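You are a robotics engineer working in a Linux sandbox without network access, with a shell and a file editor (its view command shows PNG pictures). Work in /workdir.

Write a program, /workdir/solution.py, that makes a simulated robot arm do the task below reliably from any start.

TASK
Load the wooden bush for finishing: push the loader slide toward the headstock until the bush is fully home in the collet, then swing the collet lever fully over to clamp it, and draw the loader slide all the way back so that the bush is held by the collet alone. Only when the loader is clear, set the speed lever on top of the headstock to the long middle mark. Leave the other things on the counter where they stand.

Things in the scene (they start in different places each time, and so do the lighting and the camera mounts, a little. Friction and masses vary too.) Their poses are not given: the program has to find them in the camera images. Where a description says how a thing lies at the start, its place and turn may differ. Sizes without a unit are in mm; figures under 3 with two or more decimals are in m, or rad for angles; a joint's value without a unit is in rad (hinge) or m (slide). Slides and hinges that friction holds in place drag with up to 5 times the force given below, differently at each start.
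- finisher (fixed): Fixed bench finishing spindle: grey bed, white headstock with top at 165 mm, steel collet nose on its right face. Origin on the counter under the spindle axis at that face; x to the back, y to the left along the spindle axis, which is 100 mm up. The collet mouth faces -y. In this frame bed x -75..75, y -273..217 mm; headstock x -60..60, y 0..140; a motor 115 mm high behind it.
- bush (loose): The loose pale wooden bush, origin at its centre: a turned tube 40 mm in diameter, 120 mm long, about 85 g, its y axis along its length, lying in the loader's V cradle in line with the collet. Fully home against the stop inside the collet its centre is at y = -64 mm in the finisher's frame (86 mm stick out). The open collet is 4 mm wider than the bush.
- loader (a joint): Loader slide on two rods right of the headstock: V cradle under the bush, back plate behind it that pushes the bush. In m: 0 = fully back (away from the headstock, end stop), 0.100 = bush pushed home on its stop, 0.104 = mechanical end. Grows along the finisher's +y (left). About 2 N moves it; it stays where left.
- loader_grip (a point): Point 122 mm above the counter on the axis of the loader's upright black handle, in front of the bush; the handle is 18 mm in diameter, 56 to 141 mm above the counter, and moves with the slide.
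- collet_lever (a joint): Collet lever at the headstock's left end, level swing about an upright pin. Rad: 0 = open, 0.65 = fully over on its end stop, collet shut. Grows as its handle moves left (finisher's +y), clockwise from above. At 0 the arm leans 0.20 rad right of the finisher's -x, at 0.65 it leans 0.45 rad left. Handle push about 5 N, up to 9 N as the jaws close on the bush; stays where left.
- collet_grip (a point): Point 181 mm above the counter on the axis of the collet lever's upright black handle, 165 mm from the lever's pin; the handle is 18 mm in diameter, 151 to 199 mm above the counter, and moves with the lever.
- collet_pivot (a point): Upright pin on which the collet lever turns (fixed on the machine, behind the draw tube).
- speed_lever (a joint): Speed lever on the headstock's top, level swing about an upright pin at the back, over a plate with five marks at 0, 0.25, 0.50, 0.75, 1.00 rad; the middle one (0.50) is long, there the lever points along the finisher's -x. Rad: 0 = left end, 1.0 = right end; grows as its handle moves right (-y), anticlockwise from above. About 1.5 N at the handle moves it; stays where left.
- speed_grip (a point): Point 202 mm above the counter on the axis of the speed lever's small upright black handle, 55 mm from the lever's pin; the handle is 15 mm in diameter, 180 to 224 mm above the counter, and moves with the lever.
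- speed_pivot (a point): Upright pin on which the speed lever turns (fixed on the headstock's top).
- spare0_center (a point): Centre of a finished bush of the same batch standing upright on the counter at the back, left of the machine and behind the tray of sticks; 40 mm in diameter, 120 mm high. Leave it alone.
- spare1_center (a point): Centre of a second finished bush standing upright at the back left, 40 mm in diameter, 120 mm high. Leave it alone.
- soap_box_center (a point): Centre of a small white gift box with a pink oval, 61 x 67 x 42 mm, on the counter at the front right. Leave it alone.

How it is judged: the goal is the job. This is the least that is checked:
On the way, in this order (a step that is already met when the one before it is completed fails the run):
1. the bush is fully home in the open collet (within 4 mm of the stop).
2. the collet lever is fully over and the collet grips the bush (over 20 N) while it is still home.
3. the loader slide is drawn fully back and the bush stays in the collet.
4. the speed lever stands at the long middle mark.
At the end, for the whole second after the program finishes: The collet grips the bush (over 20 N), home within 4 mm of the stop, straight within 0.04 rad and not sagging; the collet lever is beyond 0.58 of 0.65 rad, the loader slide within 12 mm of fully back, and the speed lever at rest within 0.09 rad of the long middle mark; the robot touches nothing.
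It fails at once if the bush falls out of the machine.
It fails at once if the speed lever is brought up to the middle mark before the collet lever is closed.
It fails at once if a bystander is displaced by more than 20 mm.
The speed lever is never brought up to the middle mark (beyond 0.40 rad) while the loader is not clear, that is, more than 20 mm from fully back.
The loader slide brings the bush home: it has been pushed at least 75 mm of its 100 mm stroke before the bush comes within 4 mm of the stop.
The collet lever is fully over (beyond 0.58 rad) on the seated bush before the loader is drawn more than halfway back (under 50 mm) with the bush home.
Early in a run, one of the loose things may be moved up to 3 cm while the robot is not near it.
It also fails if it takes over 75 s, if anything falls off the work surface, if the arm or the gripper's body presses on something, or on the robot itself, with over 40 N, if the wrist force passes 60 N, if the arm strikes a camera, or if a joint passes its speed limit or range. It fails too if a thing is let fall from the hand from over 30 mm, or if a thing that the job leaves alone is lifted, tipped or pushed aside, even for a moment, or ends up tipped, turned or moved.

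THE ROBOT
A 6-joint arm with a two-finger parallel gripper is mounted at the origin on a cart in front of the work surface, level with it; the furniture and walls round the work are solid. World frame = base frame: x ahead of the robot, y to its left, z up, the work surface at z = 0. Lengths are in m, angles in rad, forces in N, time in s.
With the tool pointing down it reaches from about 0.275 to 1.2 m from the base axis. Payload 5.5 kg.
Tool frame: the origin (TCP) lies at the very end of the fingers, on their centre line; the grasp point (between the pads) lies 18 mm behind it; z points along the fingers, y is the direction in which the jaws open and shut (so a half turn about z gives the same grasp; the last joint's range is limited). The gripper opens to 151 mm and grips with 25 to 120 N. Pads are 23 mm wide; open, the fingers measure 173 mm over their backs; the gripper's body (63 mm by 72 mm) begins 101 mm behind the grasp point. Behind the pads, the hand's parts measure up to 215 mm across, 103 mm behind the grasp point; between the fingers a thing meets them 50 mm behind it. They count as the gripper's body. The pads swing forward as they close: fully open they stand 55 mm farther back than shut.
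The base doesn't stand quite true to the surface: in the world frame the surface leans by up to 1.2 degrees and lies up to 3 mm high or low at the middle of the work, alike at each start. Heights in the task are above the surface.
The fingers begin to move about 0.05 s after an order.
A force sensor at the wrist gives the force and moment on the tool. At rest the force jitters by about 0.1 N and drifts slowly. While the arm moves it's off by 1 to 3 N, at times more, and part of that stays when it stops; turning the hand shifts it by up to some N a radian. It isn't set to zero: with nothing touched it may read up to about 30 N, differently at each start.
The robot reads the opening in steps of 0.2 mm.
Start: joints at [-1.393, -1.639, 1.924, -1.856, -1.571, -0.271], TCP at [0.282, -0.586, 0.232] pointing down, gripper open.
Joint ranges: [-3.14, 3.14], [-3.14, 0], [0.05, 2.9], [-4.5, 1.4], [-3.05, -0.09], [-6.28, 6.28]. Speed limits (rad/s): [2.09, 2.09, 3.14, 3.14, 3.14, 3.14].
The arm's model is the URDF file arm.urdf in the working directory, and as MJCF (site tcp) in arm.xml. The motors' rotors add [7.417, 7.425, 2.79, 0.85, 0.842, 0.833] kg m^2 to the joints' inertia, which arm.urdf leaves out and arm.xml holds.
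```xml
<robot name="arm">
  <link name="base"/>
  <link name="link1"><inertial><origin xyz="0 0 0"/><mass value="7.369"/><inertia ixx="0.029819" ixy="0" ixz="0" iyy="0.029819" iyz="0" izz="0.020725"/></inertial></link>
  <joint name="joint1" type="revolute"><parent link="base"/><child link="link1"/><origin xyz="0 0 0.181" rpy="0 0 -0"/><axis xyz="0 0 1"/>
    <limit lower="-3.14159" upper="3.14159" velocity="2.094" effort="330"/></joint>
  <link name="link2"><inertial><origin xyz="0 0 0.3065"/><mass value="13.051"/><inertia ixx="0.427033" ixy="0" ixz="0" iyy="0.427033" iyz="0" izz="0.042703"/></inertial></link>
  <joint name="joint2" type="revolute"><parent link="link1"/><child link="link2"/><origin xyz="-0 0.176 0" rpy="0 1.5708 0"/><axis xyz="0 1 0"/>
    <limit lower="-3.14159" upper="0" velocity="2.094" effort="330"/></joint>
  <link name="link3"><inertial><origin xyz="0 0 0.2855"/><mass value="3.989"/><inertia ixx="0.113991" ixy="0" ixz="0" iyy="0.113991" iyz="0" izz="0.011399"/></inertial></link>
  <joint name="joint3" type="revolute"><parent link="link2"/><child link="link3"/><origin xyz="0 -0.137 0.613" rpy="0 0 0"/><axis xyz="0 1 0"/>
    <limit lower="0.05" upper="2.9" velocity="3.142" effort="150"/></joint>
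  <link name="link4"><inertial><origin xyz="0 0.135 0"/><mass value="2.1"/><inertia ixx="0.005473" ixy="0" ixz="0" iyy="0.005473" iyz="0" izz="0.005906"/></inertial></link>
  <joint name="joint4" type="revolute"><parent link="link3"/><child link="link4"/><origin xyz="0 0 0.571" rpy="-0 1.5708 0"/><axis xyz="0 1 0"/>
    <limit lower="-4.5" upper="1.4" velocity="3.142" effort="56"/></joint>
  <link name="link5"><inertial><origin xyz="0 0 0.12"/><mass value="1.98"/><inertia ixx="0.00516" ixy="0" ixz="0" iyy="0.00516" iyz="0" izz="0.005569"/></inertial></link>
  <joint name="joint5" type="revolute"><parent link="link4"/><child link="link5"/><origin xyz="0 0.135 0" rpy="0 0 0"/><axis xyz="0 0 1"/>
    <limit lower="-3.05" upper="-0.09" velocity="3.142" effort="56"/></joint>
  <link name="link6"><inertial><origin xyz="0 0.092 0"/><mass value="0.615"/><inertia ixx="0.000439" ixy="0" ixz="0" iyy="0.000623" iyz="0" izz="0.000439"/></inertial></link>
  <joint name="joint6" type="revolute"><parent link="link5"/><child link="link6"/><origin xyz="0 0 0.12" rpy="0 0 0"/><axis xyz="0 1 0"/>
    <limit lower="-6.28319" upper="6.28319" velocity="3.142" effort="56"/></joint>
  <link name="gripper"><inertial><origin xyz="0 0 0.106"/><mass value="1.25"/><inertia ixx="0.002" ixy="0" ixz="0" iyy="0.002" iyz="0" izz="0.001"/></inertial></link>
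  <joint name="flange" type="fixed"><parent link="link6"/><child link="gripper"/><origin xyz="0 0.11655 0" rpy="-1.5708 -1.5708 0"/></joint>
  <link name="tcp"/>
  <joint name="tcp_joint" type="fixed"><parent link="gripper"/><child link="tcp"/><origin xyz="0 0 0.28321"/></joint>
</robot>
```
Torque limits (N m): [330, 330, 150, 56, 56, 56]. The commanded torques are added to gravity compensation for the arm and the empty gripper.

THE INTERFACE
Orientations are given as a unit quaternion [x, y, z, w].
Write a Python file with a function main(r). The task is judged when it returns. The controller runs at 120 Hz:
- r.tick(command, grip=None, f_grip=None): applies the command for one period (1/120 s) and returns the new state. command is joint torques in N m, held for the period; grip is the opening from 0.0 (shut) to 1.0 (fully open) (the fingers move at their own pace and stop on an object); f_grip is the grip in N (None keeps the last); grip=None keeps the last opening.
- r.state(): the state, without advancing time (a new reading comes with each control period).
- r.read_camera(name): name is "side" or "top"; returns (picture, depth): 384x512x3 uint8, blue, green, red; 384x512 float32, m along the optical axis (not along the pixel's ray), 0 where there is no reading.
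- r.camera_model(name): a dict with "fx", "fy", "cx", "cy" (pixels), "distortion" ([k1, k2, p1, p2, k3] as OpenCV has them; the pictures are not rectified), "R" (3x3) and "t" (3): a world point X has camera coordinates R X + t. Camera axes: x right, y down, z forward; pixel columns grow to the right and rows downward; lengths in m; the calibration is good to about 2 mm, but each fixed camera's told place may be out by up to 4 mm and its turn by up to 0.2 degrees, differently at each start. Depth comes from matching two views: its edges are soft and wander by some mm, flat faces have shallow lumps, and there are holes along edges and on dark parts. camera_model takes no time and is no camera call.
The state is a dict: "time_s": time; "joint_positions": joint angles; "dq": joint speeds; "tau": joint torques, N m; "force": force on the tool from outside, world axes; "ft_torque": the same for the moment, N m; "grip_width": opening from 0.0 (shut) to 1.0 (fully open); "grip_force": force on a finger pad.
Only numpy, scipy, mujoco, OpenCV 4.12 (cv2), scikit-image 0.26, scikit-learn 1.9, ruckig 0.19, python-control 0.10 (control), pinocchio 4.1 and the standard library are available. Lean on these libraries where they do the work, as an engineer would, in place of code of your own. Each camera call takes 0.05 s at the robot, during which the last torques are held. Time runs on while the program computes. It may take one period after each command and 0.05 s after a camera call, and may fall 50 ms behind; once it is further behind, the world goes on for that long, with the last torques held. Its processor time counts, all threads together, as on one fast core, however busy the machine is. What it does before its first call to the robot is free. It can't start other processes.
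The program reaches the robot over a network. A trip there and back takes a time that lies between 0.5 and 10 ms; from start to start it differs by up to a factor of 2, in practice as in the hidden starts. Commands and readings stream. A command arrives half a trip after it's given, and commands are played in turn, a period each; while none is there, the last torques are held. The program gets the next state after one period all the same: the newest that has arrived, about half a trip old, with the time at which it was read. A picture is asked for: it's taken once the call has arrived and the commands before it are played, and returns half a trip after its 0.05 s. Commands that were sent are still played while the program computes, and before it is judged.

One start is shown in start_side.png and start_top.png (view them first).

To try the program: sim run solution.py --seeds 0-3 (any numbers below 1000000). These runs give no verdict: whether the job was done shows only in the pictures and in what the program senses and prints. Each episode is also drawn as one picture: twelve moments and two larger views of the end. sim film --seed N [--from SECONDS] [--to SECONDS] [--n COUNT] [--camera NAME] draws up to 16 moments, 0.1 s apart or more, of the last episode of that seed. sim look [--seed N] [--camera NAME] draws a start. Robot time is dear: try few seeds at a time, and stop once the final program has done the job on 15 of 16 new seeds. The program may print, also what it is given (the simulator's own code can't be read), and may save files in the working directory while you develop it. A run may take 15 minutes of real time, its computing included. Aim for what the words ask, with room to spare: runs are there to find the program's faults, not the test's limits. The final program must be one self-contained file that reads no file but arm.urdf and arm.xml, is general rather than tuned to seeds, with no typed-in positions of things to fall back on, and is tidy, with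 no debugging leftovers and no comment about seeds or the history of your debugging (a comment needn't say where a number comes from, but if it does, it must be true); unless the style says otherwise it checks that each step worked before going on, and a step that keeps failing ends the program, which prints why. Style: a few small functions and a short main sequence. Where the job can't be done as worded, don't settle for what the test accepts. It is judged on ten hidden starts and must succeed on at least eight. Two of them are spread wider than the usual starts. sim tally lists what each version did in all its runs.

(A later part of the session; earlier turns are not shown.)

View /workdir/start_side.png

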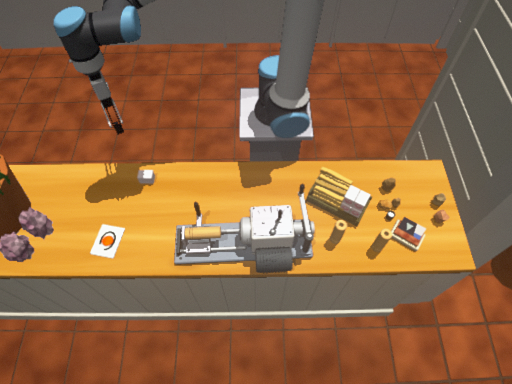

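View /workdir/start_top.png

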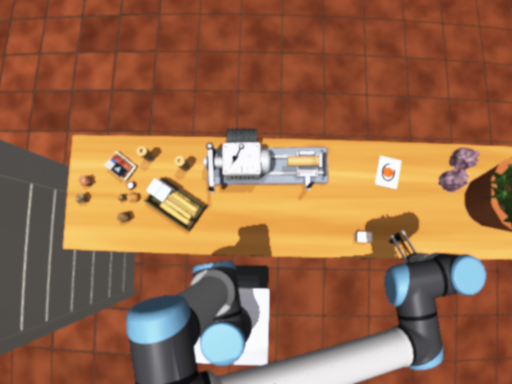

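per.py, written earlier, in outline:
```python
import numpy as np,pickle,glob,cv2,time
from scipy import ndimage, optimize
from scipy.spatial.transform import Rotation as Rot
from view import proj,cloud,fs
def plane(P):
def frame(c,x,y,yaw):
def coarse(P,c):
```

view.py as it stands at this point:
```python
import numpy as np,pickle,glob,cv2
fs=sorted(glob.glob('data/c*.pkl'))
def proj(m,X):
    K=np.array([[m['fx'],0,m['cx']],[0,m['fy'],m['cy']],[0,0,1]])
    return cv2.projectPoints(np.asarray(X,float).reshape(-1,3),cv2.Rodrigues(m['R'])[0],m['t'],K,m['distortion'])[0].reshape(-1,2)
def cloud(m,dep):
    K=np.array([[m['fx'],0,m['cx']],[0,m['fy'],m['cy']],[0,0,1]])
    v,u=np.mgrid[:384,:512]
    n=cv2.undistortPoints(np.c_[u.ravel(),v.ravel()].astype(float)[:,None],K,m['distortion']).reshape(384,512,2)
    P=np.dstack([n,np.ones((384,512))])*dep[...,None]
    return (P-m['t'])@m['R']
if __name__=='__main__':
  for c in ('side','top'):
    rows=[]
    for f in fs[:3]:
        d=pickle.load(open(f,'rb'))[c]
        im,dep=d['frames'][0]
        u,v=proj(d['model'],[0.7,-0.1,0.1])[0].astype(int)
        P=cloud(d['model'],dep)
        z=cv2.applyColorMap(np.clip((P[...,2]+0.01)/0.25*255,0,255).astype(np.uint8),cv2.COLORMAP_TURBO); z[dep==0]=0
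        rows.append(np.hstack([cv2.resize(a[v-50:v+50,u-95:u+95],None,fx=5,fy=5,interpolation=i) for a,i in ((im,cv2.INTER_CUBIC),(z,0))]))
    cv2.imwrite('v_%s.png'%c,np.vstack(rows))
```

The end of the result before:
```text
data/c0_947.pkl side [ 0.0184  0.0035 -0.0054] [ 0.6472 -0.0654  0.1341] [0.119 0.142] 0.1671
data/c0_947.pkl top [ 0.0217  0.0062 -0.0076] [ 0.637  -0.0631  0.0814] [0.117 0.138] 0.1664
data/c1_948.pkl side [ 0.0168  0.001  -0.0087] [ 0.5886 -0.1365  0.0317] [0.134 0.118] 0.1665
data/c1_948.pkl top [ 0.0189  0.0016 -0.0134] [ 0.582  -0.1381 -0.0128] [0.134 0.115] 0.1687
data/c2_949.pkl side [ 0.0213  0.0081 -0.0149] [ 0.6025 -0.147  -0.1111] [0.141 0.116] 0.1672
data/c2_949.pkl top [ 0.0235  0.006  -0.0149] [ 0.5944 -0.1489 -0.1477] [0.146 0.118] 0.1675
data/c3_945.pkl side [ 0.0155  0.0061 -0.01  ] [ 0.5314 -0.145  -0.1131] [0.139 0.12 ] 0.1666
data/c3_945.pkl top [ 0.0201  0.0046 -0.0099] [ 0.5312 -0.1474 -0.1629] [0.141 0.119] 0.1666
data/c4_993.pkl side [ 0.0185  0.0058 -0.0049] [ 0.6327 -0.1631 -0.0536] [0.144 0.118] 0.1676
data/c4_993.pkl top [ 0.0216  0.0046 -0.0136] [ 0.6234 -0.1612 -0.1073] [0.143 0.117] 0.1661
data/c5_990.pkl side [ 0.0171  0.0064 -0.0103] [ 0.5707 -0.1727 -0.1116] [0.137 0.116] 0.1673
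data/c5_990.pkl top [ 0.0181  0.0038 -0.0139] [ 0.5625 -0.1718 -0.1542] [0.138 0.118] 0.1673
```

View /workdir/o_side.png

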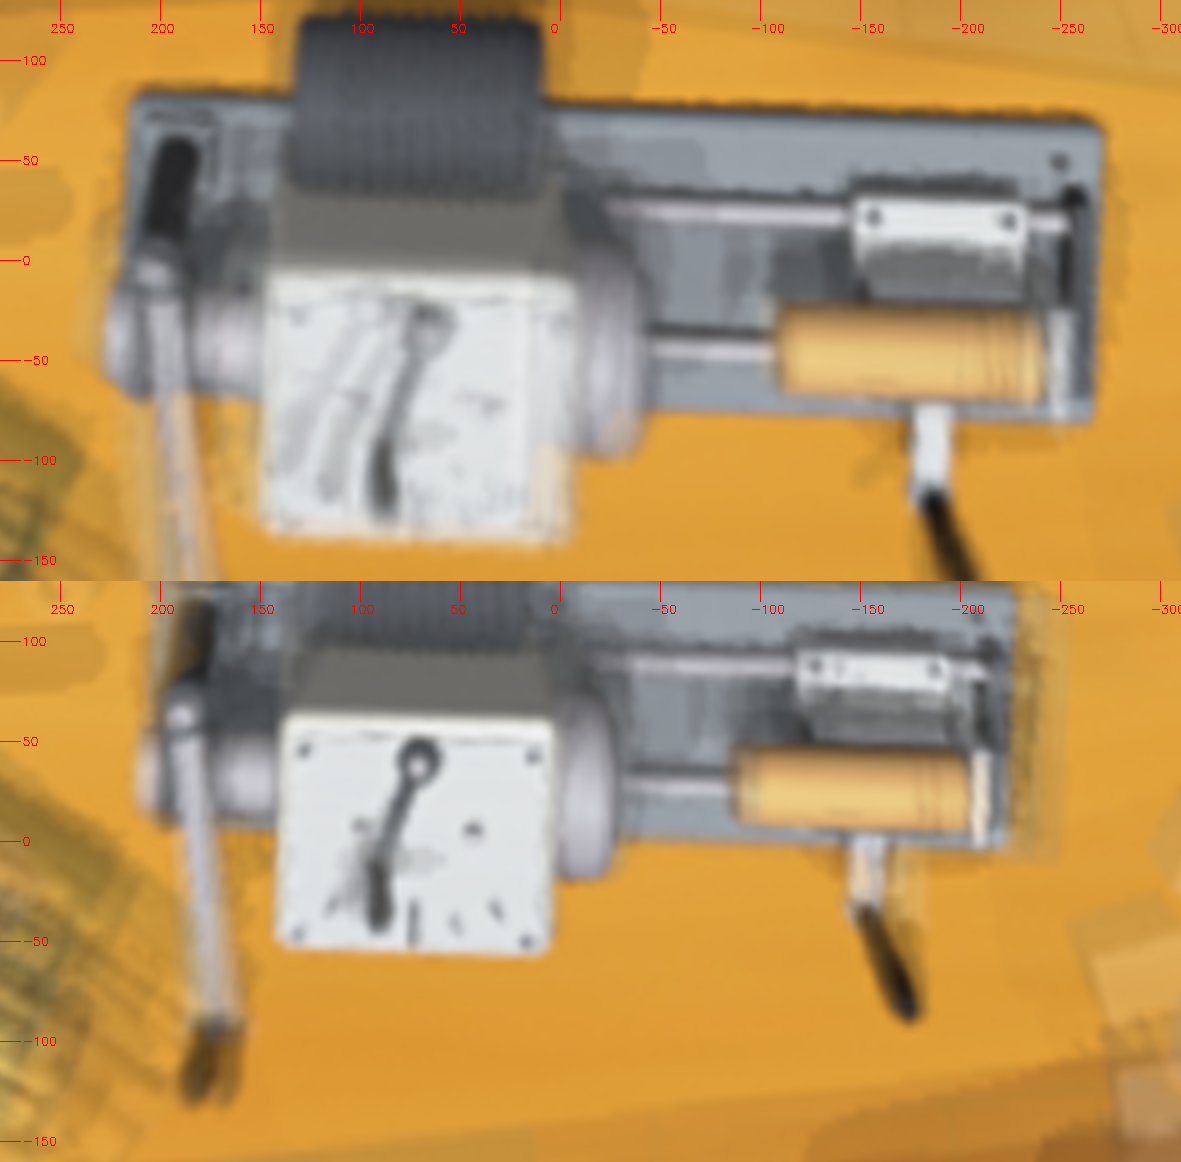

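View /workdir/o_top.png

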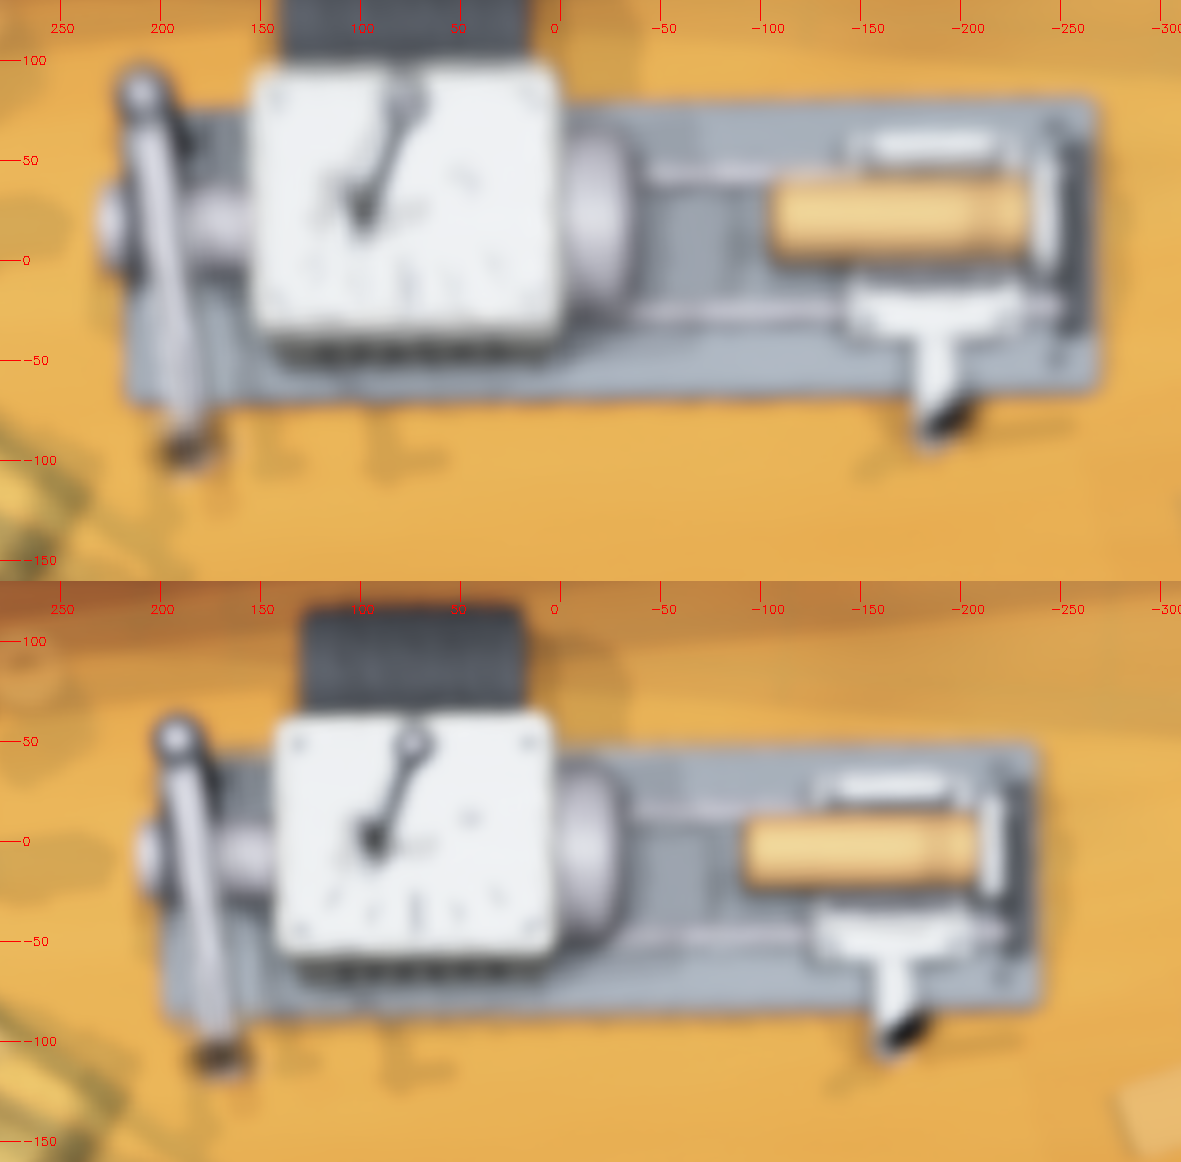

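```bash
cd /workdir; cat > per2.py <<'E'
from per import *
def samp(img,m,X):
    uv=proj(m,X);return ndimage.map_coordinates(img,uv.T[::-1],order=1,mode='nearest')
def seg(a,b,n): return np.linspace(a,b,n)
B=.018;H=.165
EDGES=[((.075,-.26,B),(.075,-.05,B),(1,0,0)),((-.075,-.26,B),(-.075,-.21,B),(-1,0,0)),((-.075,-.10,B),(-.075,-.05,B),(-1,0,0)),
 ((.06,.01,H),(.06,.13,H),(1,0,0)),((-.06,.01,H),(-.06,.13,H),(-1,0,0)),((-.05,0,H),(.05,0,H),(0,-1,0)),((-.05,.14,H),(.05,.14,H),(0,1,0))]
pts=np.vstack([seg(a,b,25) for a,b,n in EDGES]);nr=np.vstack([[n]*25 for a,b,n in EDGES])
def refine(im,m,c,p):
    bl=ndimage.gaussian_filter(im[...,0],.7)
    def cost(p):
        R,o=frame(c,*p)
        return (samp(bl,m,(pts+.003*nr)@R.T+o)-samp(bl,m,(pts-.003*nr)@R.T+o)).mean()
    r=optimize.minimize(cost,p,method='Nelder-Mead',options=dict(initial_simplex=p+np.vstack([[0,0,0],np.diag([.004,.004,.03])]),xatol=1e-4,fatol=.01))
    return r.x,r.fun
V=[];acc={}
for f in fs:
    D=pickle.load(open(f,'rb'));vs=[]
    for cam in ('side','top'):
        d=D[cam];m=d['model']
        im=np.mean([x[0] for x in d['frames']],0).astype(np.float32)
        dep=np.median([x[1] for x in d['frames']],0)
        P=cloud(m,dep);c=plane(P)
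        p0,b=coarse(P,c);p,fn=refine(im,m,c,p0)
        R,o=frame(c,*p);L=(P-o)@R
        bed=L[(abs(L[...,0]-.06)<.008)&(abs(L[...,1]+.1)<.04)][:,2]
        print(cam,p.round(4),(p-p0).round(4),round(fn),np.median(bed).round(4))
        vs.append((im.max(2),m,R,o))
        X,Y=np.mgrid[.13:-.16:-.0005,.28:-.31:-.0005]
        for z in (.1,.165):
            uv=proj(m,np.c_[X.ravel(),Y.ravel(),np.full(X.size,z)]@R.T+o).reshape(*X.shape,2).astype(np.float32)
            acc.setdefault((cam,z),[]).append(cv2.remap(im,uv,None,cv2.INTER_CUBIC))
    V.append(vs)
for name,xy,z0,z1 in (('loader',(-.1,-.187),.062,.138),('collet',(-.105,.165),.155,.196),('speed',(-.008,.093),.183,.221)):
  for vs in V:
    def cost(xy,use=(0,1)):
        X=np.array([[xy[0]+.005*np.cos(a),xy[1]+.005*np.sin(a),z] for z in np.linspace(z0,z1,10) for a in np.arange(6)*np.pi/3])
        return sum(samp(vs[k][0],vs[k][1],X@vs[k][2].T+vs[k][3]).mean() for k in use)
    out=[]
    for use in ((0,1),(0,),(1,)):
        g=np.array(xy)+np.mgrid[-.02:.021:.004,-.02:.021:.004].reshape(2,-1).T
        s=g[np.argmin([cost(x,use) for x in g])]
        r=optimize.minimize(cost,s,args=(use,),method='Nelder-Mead');out+=[(r.x*1e3).round(1),round(r.fun)]
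    print(name,*out)
def grid(a):
    a=a.clip(0,255).astype(np.uint8).copy()
    for x in np.arange(-150,130,50):
      for y in np.arange(-300,280,50): cv2.circle(a,(int(280-y)*2,int(130-x)*2),2,(0,0,255),-1)
    return a
cv2.imwrite('o.png',np.hstack([np.vstack([grid(np.mean(acc[cam,z],0))[:,a:b] for cam in ('side','top')]) for z,a,b in ((.165,0,620),(.1,500,1180))]))
E
python3 per2.py
```

View /workdir/o.png

```text
side [ 0.6495 -0.0652  0.0896] [ 0.0023  0.0002 -0.0445] -60 0.0199
top [ 0.6416 -0.0597  0.1031] [0.0046 0.0034 0.0217] -48 0.0238
side [ 0.5896 -0.1365 -0.008 ] [ 0.0011  0.     -0.0397] -63 0.0217
top [ 0.5881 -0.1386  0.0018] [ 0.0061 -0.0005  0.0147] -49 0.0224
side [ 0.6027 -0.1432 -0.1388] [ 0.0002  0.0038 -0.0277] -72 0.0211
top [ 0.6005 -0.1455 -0.1342] [0.0061 0.0034 0.0135] -51 0.0198
side [ 0.5322 -0.1406 -0.1632] [ 0.0008  0.0043 -0.0501] -63 0.0227
top [ 0.537  -0.1427 -0.1566] [0.0058 0.0047 0.0063] -52 0.0196
side [ 0.6334 -0.1603 -0.0882] [ 0.0007  0.0028 -0.0346] -72 -0.4829
top [ 0.6296 -0.16   -0.0789] [0.0062 0.0012 0.0284] -52 0.0202
side [ 0.5709 -0.1712 -0.1435] [ 0.0003  0.0015 -0.0318] -57 0.022
top [ 0.5662 -0.1676 -0.1377] [0.0036 0.0041 0.0164] -49 0.0206
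loader [ -94.6 -183.8] 118 [ -92.5 -183.7] 43 [ -96.5 -181.7] 72
loader [ -95.6 -185.4] 125 [ -91.5 -184.5] 38 [ -96.4 -185. ] 83
loader [ -95.9 -188.1] 115 [ -91.7 -185.7] 45 [ -95.2 -190.7] 62
loader [ -95.9 -187.4] 119 [ -91.6 -185.4] 42 [ -96.5 -187.7] 73
loader [ -94.4 -184.2] 136 [ -90.7 -182.9] 42 [ -96.3 -183.1] 89
loader [ -95.1 -185.1] 160 [ -91.8 -184. ] 65 [ -96.5 -183.6] 92
collet [-111.9  170.9] 94 [-111.2  169.6] 35 [-111.   173.4] 52
collet [-111.8  173.6] 125 [-108.5  173.2] 40 [-112.5  172.8] 83
collet [-110.7  161. ] 124 [-110.   160.9] 45 [-110.9  160.9] 79
collet [-111.2  168.2] 123 [-110.4  168.5] 42 [-111.6  166.9] 79
collet [-109.2  158.3] 134 [-107.8  156.9] 46 [-109.2  160.7] 78
collet [-112.6  177.8] 150 [-111.6  178.1] 62 [-112.8  177.2] 87
speed [-6.7 96.3] 132 [-4.6 95.9] 54 [-8.1 96.5] 76
speed [-6.6 94.4] 175 [-5.  94.6] 63 [-6.6 93.7] 111
speed [-9.1 86.5] 159 [-8.8 87.9] 74 [-9.8 84.7] 75
speed [-10.5  83.8] 183 [-8.4 85.2] 67 [-11.1  81.7] 100
speed [-10.1  85.7] 180 [-9.4 84.7] 75 [-10.9  86.6] 102
speed [-8.6 90.7] 201 [-8.1 91.5] 82 [-8.3 88.7] 117
```

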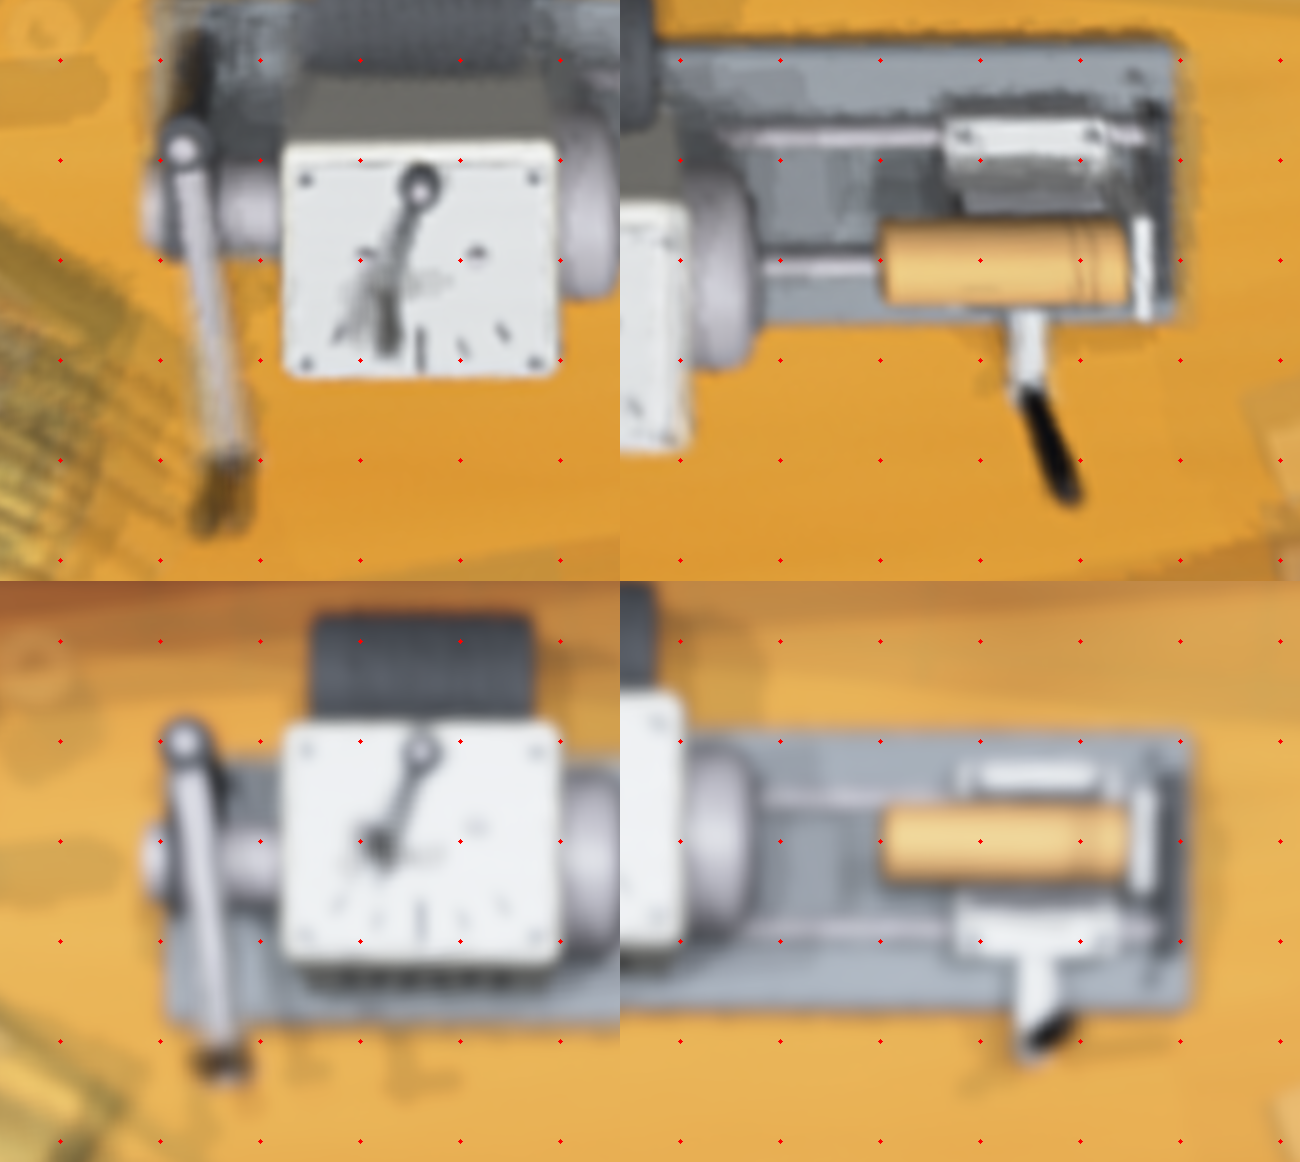

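```bash
cd /workdir; cat > solution.py <<'E'
"""Load the bush: loader in, collet shut, loader back, speed lever to the middle mark.

Both cameras locate the finisher. Each handle is gripped from above and led along its
joint's path, yielding sideways to the wrist force. End stops are found by feel, and the
side camera checks every step.
"""
from dataclasses import dataclass

import cv2
import mujoco
import numpy as np
from scipy import ndimage, optimize
from scipy.spatial.transform import Rotation

DT = 1 / 120
KP, KD, KI = 400.0, 34.0, 1200.0    # joint servo, per unit inertia
TRAVEL_HEIGHT = 0.28                # fingertips clear every handle
OPEN, GRIP_FORCE = 0.36, 50.0
MAX_PUSH, STOP_PUSH = 45.0, 12.0    # N: hard limit; rise over the drag that marks a stop
TRIES = 3

# Everything below is in the finisher's frame.
BED_TOP, HEAD_TOP, BUSH_END_HOME = 0.020, 0.165, -0.124
EDGES = [  # from, to, outward normal
    ((.075, -.26, BED_TOP), (.075, -.05, BED_TOP), (1, 0, 0)),
    ((-.075, -.26, BED_TOP), (-.075, -.21, BED_TOP), (-1, 0, 0)),
    ((-.075, -.10, BED_TOP), (-.075, -.05, BED_TOP), (-1, 0, 0)),
    ((.06, .01, HEAD_TOP), (.06, .13, HEAD_TOP), (1, 0, 0)),
    ((-.06, .01, HEAD_TOP), (-.06, .13, HEAD_TOP), (-1, 0, 0)),
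    ((-.05, 0, HEAD_TOP), (.05, 0, HEAD_TOP), (0, -1, 0)),
    ((-.05, .14, HEAD_TOP), (.05, .14, HEAD_TOP), (0, 1, 0)),
]


class Failure(Exception):
    """The job cannot go on; the message says why."""


@dataclass
class Handle:
    """Upright handle on a slide (arm = 0) or on a lever. The jaws shut along its path."""
    name: str
    origin: tuple       # slide: the handle at 0; lever: the pin
    heights: tuple      # bottom, top
    stroke: float
    arm: float = 0.0
    lean: float = 0.0   # the lever's turn from -x at 0, anticlockwise
    sense: int = 1      # +1 if the lever's value grows anticlockwise

    @property
    def scale(self):
        """Handle travel per unit of the joint's value."""
        return self.arm or 1.0

    def pose(self, value):
        """Fingertip x, y, z and hand yaw that hold the handle at this joint value."""
        x, y = self.origin
        z = self.heights[1] - 0.034
        if not self.arm:
            return np.array([x, y + value, z, 0.0])
        turn = self.lean + self.sense * value
        return np.array([x - self.arm * np.cos(turn), y - self.arm * np.sin(turn), z, turn])

    def tangent(self, value):
        step = self.pose(value + 1e-4)[:3] - self.pose(value - 1e-4)[:3]
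        return step / np.linalg.norm(step)


LOADER = Handle("loader", (-0.095, -0.188), (0.056, 0.141), 0.104)
COLLET = Handle("collet lever", (0.052, 0.188), (0.151, 0.199), 0.65, 0.165, 0.2, -1)
SPEED = Handle("speed lever", (0.043, 0.070), (0.180, 0.224), 1.0, 0.055, -0.5, 1)


# ---------------------------------------------------------------- vision

class Frame:
    """The finisher's frame, from its place and yaw on the counter z = plane . (x, y, 1)."""

    def __init__(self, plane, place):
        self.plane, self.place = plane, place
        x, y, yaw = place
        self.origin = np.array([x, y, plane @ [x, y, 1]])
        tilt = Rotation.align_vectors([-plane[0], -plane[1], 1], [0, 0, 1])[0]
        self.R = (tilt * Rotation.from_euler("z", yaw)).as_matrix()

    def to_world(self, points):
        return points @ self.R.T + self.origin


class Camera:
    def __init__(self, r, name):
        self.r, self.name = r, name
        m = r.camera_model(name)
        self.K = np.array([[m["fx"], 0, m["cx"]], [0, m["fy"], m["cy"]], [0, 0, 1]])
        self.R, self.t, self.distortion = (np.array(m[k], float) for k in ("R", "t", "distortion"))

    def shoot(self):
        picture, self.depth = self.r.read_camera(self.name)
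        self.picture = picture.astype(np.float32)

    def cloud(self):
        """World point of every pixel; one without a reading lands at the camera."""
        v, u = np.indices(self.depth.shape, dtype=np.float32)
        rays = cv2.undistortPoints(np.dstack([u, v]).reshape(-1, 1, 2), self.K, self.distortion)
        rays = np.dstack([rays.reshape(*u.shape, 2), np.ones_like(u)])
        return (rays * self.depth[..., None] - self.t) @ self.R

    def sample(self, image, points):
        """Values of a one-channel image where the world points appear."""
        uv = cv2.projectPoints(points.reshape(-1, 3), cv2.Rodrigues(self.R)[0], self.t,
                               self.K, self.distortion)[0][:, 0]
        values = ndimage.map_coordinates(image, uv.T[::-1], order=1, mode="nearest")
        return values.reshape(points.shape[:-1])


def fit_counter(cloud):
    points = cloud[(abs(cloud[..., 2]) < 0.04) & (cloud[..., 0] > 0.3)][::5]
    A = np.c_[points[:, :2], np.ones(len(points))]
    keep = np.ones(len(points), bool)
    for tolerance in (0.015, 0.008, 0.005, 0.005, 0.005):
        plane = np.linalg.lstsq(A[keep], points[keep, 2], rcond=None)[0]
        keep = abs(A @ plane - points[:, 2]) < tolerance
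    return plane


def rough_place(cloud, plane):
    """Place from the headstock's flat top, yaw from the bush's bearing, both in depth."""
    height = cloud[..., 2] - cloud[..., :2] @ plane[:2] - plane[2]
    labels, count = ndimage.label(ndimage.binary_opening(abs(height - HEAD_TOP) < 0.012, iterations=2))
    boxes = [cv2.minAreaRect(cloud[labels == i + 1, :2].astype(np.float32)) for i in range(count)]
    misfits = [abs(np.sort(size) - [0.12, 0.14]).sum() for _, size, _ in boxes]
    if min(misfits, default=1) > 0.05:
        raise Failure("the headstock is not in view")
    centre = np.array(boxes[np.argmin(misfits)][0])
    d = cloud[abs(height - 0.11) < 0.02, :2] - centre
    distance = np.linalg.norm(d, axis=1)
    d = d[(distance > 0.15) & (distance < 0.32) & (d[:, 1] < -abs(d[:, 0]))]
    if len(d) < 30:
        raise Failure("there is no bush in the loader")
    yaw = np.median(np.arctan2(d[:, 0], -d[:, 1]))
    return np.r_[centre + 0.07 * np.array([np.sin(yaw), -np.cos(yaw)]), yaw]


def find_finisher(camera):
    """Refine the rough place until the model's edges lie on steps in the blue channel."""
    camera.shoot()
    cloud = camera.cloud()
    plane = fit_counter(cloud)
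    start = rough_place(cloud, plane)
    blue = ndimage.gaussian_filter(camera.picture[..., 0], 0.7)
    sides = np.array([np.vstack([np.linspace(a, b, 25) + side * np.array(normal) for a, b, normal in EDGES])
                      for side in (0.003, -0.003)])

    def cost(place):
        outside, inside = camera.sample(blue, Frame(plane, place).to_world(sides))
        return np.mean(outside - inside)

    simplex = start + np.vstack([np.zeros(3), np.diag([0.004, 0.004, 0.03])])
    fit = optimize.minimize(cost, start, method="Nelder-Mead",
                            options=dict(initial_simplex=simplex, xatol=2e-4, fatol=0.05))
    return Frame(plane, fit.x)


class Eyes:
    """Finds the finisher with both cameras, then reads its state with the side one."""

    def __init__(self, r):
        self.side = Camera(r, "side")
        for _ in range(TRIES):
            self.seen, other = find_finisher(self.side), find_finisher(Camera(r, "top"))
            if np.all(abs(self.seen.place - other.place) < [0.025, 0.025, 0.05]):
                self.frame = Frame((self.seen.plane + other.plane) / 2, (self.seen.place + other.place) / 2)
                return
        raise Failure("the cameras disagree on where the finisher stands")

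    def joint(self, handle):
        """The joint value at which the handle's outline covers the darkest pixels."""
        self.side.shoot()
        margin = 0.012 / handle.scale
        values = np.arange(-margin, handle.stroke + margin, 0.0005 / handle.scale)
        low, high = handle.heights
        body = np.array([[0, y, z] for y in np.linspace(-0.007, 0.007, 5)
                         for z in np.linspace(low + 0.005, high - 0.003, 8)])
        points = np.array([body + [*handle.pose(v)[:2], 0] for v in values])
        light = self.side.sample(self.side.picture.max(axis=2), self.seen.to_world(points)).mean(axis=1)
        if light.min() > 0.75 * np.median(light):
            raise Failure(f"the {handle.name}'s handle is not in view")
        return values[light.argmin()]

    def bush_gap(self):
        """How far the bush's outer end, where the wood colour stops, is from its home place."""
        self.side.shoot()
        blue, _, red = self.side.picture.transpose(2, 0, 1)
        ys = np.arange(-0.25, -0.09, 0.0005)
        points = np.array([[[x, y, 0.1 + np.sqrt(0.02**2 - x**2)] for x in (0.004, 0.008, 0.012)] for y in ys])
        wood = self.side.sample((red - blue) / (red + blue + 1), self.seen.to_world(points)).mean(axis=1)
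        return BUSH_END_HOME - ys[ndimage.gaussian_filter1d(wood, 5, order=1).argmax()]


# ---------------------------------------------------------------- motion

class Arm:
    """Servoes the downward hand to poses (x, y, z, yaw) in the finisher's frame."""

    def __init__(self, r, model, frame):
        self.r, self.model, self.data, self.frame = r, model, mujoco.MjData(model), frame
        self.state = r.state()
        self.q, self.dq, self.integral = np.array(self.state["joint_positions"]), np.zeros(6), np.zeros(6)
        self.zero = np.zeros(3)
        self.force = np.zeros(3)
        position, R = self.kinematics(self.q)
        jaws = frame.R.T @ R[:, 1]
        self.flip = np.sign(jaws[1])
        self.pose = np.r_[frame.R.T @ (position - frame.origin), np.arctan(-jaws[0] / jaws[1])]
        self.lean = Rotation.from_matrix(R @ self.attitude(self.pose[3]).T).as_rotvec()

    def kinematics(self, q):
        self.data.qpos[:] = q
        mujoco.mj_fwdPosition(self.model, self.data)
        return self.data.site_xpos[0].copy(), self.data.site_xmat[0].reshape(3, 3).copy()

    def attitude(self, yaw):
        return self.frame.R @ Rotation.from_euler("z", yaw).as_matrix() @ np.diag([-self.flip, self.flip, -1])

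    def tip(self):
        return self.frame.R.T @ (self.kinematics(self.state["joint_positions"])[0] - self.frame.origin)

    def step(self, pose, grip=None):
        """One period: a Newton step of inverse kinematics, then computed torque."""
        self.pose = pose
        self.lean *= 0.97    # the start's tilt against the counter fades out
        goal = Rotation.from_rotvec(self.lean).as_matrix() @ self.attitude(pose[3])
        position, R = self.kinematics(self.q)
        J = np.zeros((6, 6))
        mujoco.mj_jacSite(self.model, self.data, J[:3], J[3:], 0)
        miss = np.r_[self.frame.to_world(pose[:3]) - position, Rotation.from_matrix(goal @ R.T).as_rotvec()]
        dq = np.linalg.solve(J, miss) / DT
        error = self.q - self.state["joint_positions"]
        self.integral += KI * error * DT
        self.data.qvel[:] = dq
        self.data.qacc[:] = (np.clip((dq - self.dq) / DT, -8, 8) + KP * error + self.integral
                             + KD * (self.dq - self.state["dq"]))
        mujoco.mj_comVel(self.model, self.data)
        torque = np.zeros(6)
        mujoco.mj_rne(self.model, self.data, 1, torque)
        torque += self.model.dof_armature * self.data.qacc
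        self.q, self.dq = self.q + dq * DT, dq
        self.state = self.r.tick(torque, grip, GRIP_FORCE)
        self.force += 0.3 * (self.frame.R.T @ self.state["force"] - self.zero - self.force)

    def hold(self, seconds, grip=None, compliant=False):
        """Stay in place or, if compliant, drift until the wrist is unloaded."""
        for _ in range(round(seconds / DT)):
            self.step(self.pose + compliant * give_way(self.force), grip)

    def tare(self):
        self.hold(0.25)
        self.zero, self.force = self.zero + self.force, np.zeros(3)

    def move(self, goal, grip=None, guarded=False):
        """Straight minimum-jerk move; a guarded one gives up if the hand touches something."""
        start = self.pose
        seconds = 0.3 + max(1.9 * np.sqrt(np.linalg.norm(goal[:3] - start[:3])), abs(goal[3] - start[3]))
        for u in np.linspace(0, 1, round(seconds * (1.5 if guarded else 1) / DT)):
            self.step(start + (goal - start) * u**3 * (10 - 15 * u + 6 * u**2), grip)
            if guarded and np.linalg.norm(self.force) > 15:
                return False
        return True

    def rise(self):
        self.move(np.r_[self.pose[:2], TRAVEL_HEIGHT, self.pose[3]])
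        self.hold(0.2)


def give_way(force):
    """Pose change over one period that eases this force."""
    return np.r_[np.clip(force - np.clip(force, -1.5, 1.5), -15, 15) * 0.0012 * DT, 0]


def take(arm, handle, value):
    """Come down over the handle and shut the jaws on it; True if it is held."""
    pose = handle.pose(value)
    arm.move(np.r_[pose[:2], TRAVEL_HEIGHT, pose[3]], OPEN)
    arm.tare()
    if not arm.move(pose, guarded=True):
        return False
    arm.tare()
    arm.hold(1.0, grip=0.0, compliant=True)
    return 0.06 < arm.state["grip_width"] < 0.17


def release(arm):
    arm.hold(0.6, compliant=True)
    arm.hold(0.5, grip=OPEN)
    arm.rise()


def lead(arm, handle, value, goal, to_stop):
    """Lead the held handle to the goal or, with to_stop, on until it is felt to stop there."""
    way = np.sign(goal - value)
    offset = arm.pose - handle.pose(value)
    speed = drag = 0.0
    while True:
        tangent = handle.tangent(value)
        along = arm.force @ tangent
        push = -way * along
        left = way * (goal - value) * handle.scale - way * (tangent @ offset[:3])
        if left > 0.008 or not speed:
            drag = push
        if push > MAX_PUSH or (push > drag + STOP_PUSH and to_stop) or left < (-0.025 if to_stop else 0):
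            return
        speed = min(speed + 0.1 * DT, np.clip(2 * (left - 0.004), 0.01, 0.04))
        value += way * speed * DT / handle.scale
        offset += give_way(arm.force - along * tangent)
        arm.step(handle.pose(value) + offset)


def operate(arm, eyes, handle, goal, tolerance, to_stop=True):
    """Set one joint, and repeat until the camera confirms it."""
    value = eyes.joint(handle)
    for _ in range(TRIES):
        if take(arm, handle, value):
            lead(arm, handle, value, goal, to_stop)
        release(arm)
        value = eyes.joint(handle)
        print(f"{arm.state['time_s']:5.1f} s: {handle.name} at {value:.3f}, wanted {goal:.3f}")
        if abs(value - goal) < tolerance:
            return
    raise Failure(f"the {handle.name} stays at {value:.3f} and does not reach {goal:.3f}")


def check_bush(eyes):
    gap = eyes.bush_gap()
    print(f"         bush {1000 * gap:.1f} mm from home")
    if abs(gap) > 0.004:
        raise Failure("the bush is not home in the collet")


def main(r):
    model = mujoco.MjModel.from_xml_path("arm.xml")
    model.opt.gravity[:] = 0
    try:
        eyes = Eyes(r)
        arm = Arm(r, model, eyes.frame)
        arm.rise()
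        operate(arm, eyes, LOADER, 0.100, 0.004)
        check_bush(eyes)
        operate(arm, eyes, COLLET, 0.65, 0.035)
        operate(arm, eyes, LOADER, 0.0, 0.005)
        check_bush(eyes)
        operate(arm, eyes, SPEED, 0.5, 0.045, to_stop=False)
        print("Done.")
    except Failure as why:
        print("Stopped:", why)
E
cat > wrap.py <<'E'

_main=main
def main(r):
    import pickle,os,time
    log=[];shots=[];ev=[]
    st=Arm.step
    def step(self,pose,grip=None):
        st(self,pose,grip)
        s=self.state
        log.append(np.r_[s['time_s'],pose,self.tip(),self.force,s['grip_width'],s['grip_force'],self.q-s['joint_positions'],s['dq']])
    Arm.step=step
    sh=Camera.shoot
    def shoot(self):
        sh(self);shots.append((self.name,self.picture.astype(np.uint8),self.depth,r.camera_model(self.name)))
    Camera.shoot=shoot
    ld=lead
    def lead2(arm,h,v,g,*a,**k):
        i=len(log);o=ld(arm,h,v,g,*a,**k);ev.append((h.name,v,g,i,len(log)))
        t=h.tangent(g);d=arm.tip()-h.pose(g)[:3]
        print('   lead',h.name,'from %.3f'%v,'along %.1f'%(1e3*d@t),'d',(1e3*d).round(1),'F',arm.force.round(1),'w %.1f'%(151*arm.state['grip_width']))
        return o
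    globals()['lead']=lead2
    ei=Eyes.__init__;E=[]
    def init(self,r):
        ei(self,r);E.append(self);print('frame',self.frame.place.round(4),self.frame.plane.round(4),(self.seen.place-self.frame.place).round(4),r.state()['time_s'])
    Eyes.__init__=init
    try:_main(r)
    finally:
        n='data/r_%d_%d.pkl'%(time.time(),os.getpid());print(n)
        pickle.dump(dict(log=np.array(log),shots=shots,ev=ev,seen=[(e.seen.R,e.seen.origin) for e in E]),open(n,'wb'))
E
cat solution.py wrap.py > dev.py; sim run dev.py --seeds 0 --film
```

```text
seed 0: ran (54.19 s, 0.05 s of it while the program computed)
  peaks (forces smoothed over 0.04 s; joint_speed as a share of its limit): {'wrist_N': 20.72, 'joint_speed': 0.53}
  printed:
    frame [ 0.5347 -0.1417 -0.1584] [ 0.0177  0.0056 -0.0098] [-0.0023  0.0011 -0.0007] 0.15
       lead loader from 0.003 along 0.1 d [-0.3  0.1  1.2] F [  0.4 -21.1  -4.3] w 13.0
     11.9 s: loader at 0.102, wanted 0.100
             bush -0.5 mm from home
       lead collet lever from 0.088 along -1.3 d [-0.1 -1.4  0.8] F [ -9.5 -16.9   3.3] w 14.0
     22.2 s: collet lever at 0.658, wanted 0.650
       lead loader from 0.103 along -0.8 d [ 0.3 -0.8  1.4] F [-0.  20.8  4.2] w 13.0
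     33.3 s: loader at 0.002, wanted 0.000
             bush 0.5 mm from home
       lead speed lever from 0.236 along -0.1 d [-0.8  0.1  0.7] F [-2.   0.9  0.5] w 11.0
     41.1 s: speed lever at 0.427, wanted 0.500
       lead speed lever from 0.427 along -0.3 d [-0.2  0.3  0.7] F [-1.1 -0.4  1.5] w 11.0
     47.0 s: speed lever at 0.427, wanted 0.500
       lead speed lever from 0.427 along -0.3 d [-0.2  0.3  0.7] F [-1.6  0.2  1.8] w 11.0
     52.8 s: speed lever at 0.427, wanted 0.500
    Stopped: the speed lever stays at 0.427 and does not reach 0.500
    data/r_1799222103_1124.pkl
seed 0 drawn, picture: /workdir/pics/film_7_0.png
1 run
```

View /workdir/pics/film_7_0.png

```bash
cd /workdir; cat > plot.py <<'E'
import pickle,glob,sys,numpy as np,cv2
from view import proj
import matplotlib;matplotlib.use('Agg');import matplotlib.pyplot as plt
f=sys.argv[1] if len(sys.argv)>1 else sorted(glob.glob('data/r_*'))[-1]
D=pickle.load(open(f,'rb'));L=D['log'];t=L[:,0]
fig,a=plt.subplots(4,1,figsize=(18,12),sharex=True)
a[0].plot(t,L[:,8:11]);a[1].plot(t,1e3*(L[:,1:4]-L[:,5:8]));a[2].plot(t,L[:,11]*151,t,L[:,12]);a[3].plot(t,L[:,5:8])
for x in a:x.grid()
plt.tight_layout();plt.savefig('p.png')
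E
python3 plot.py
```

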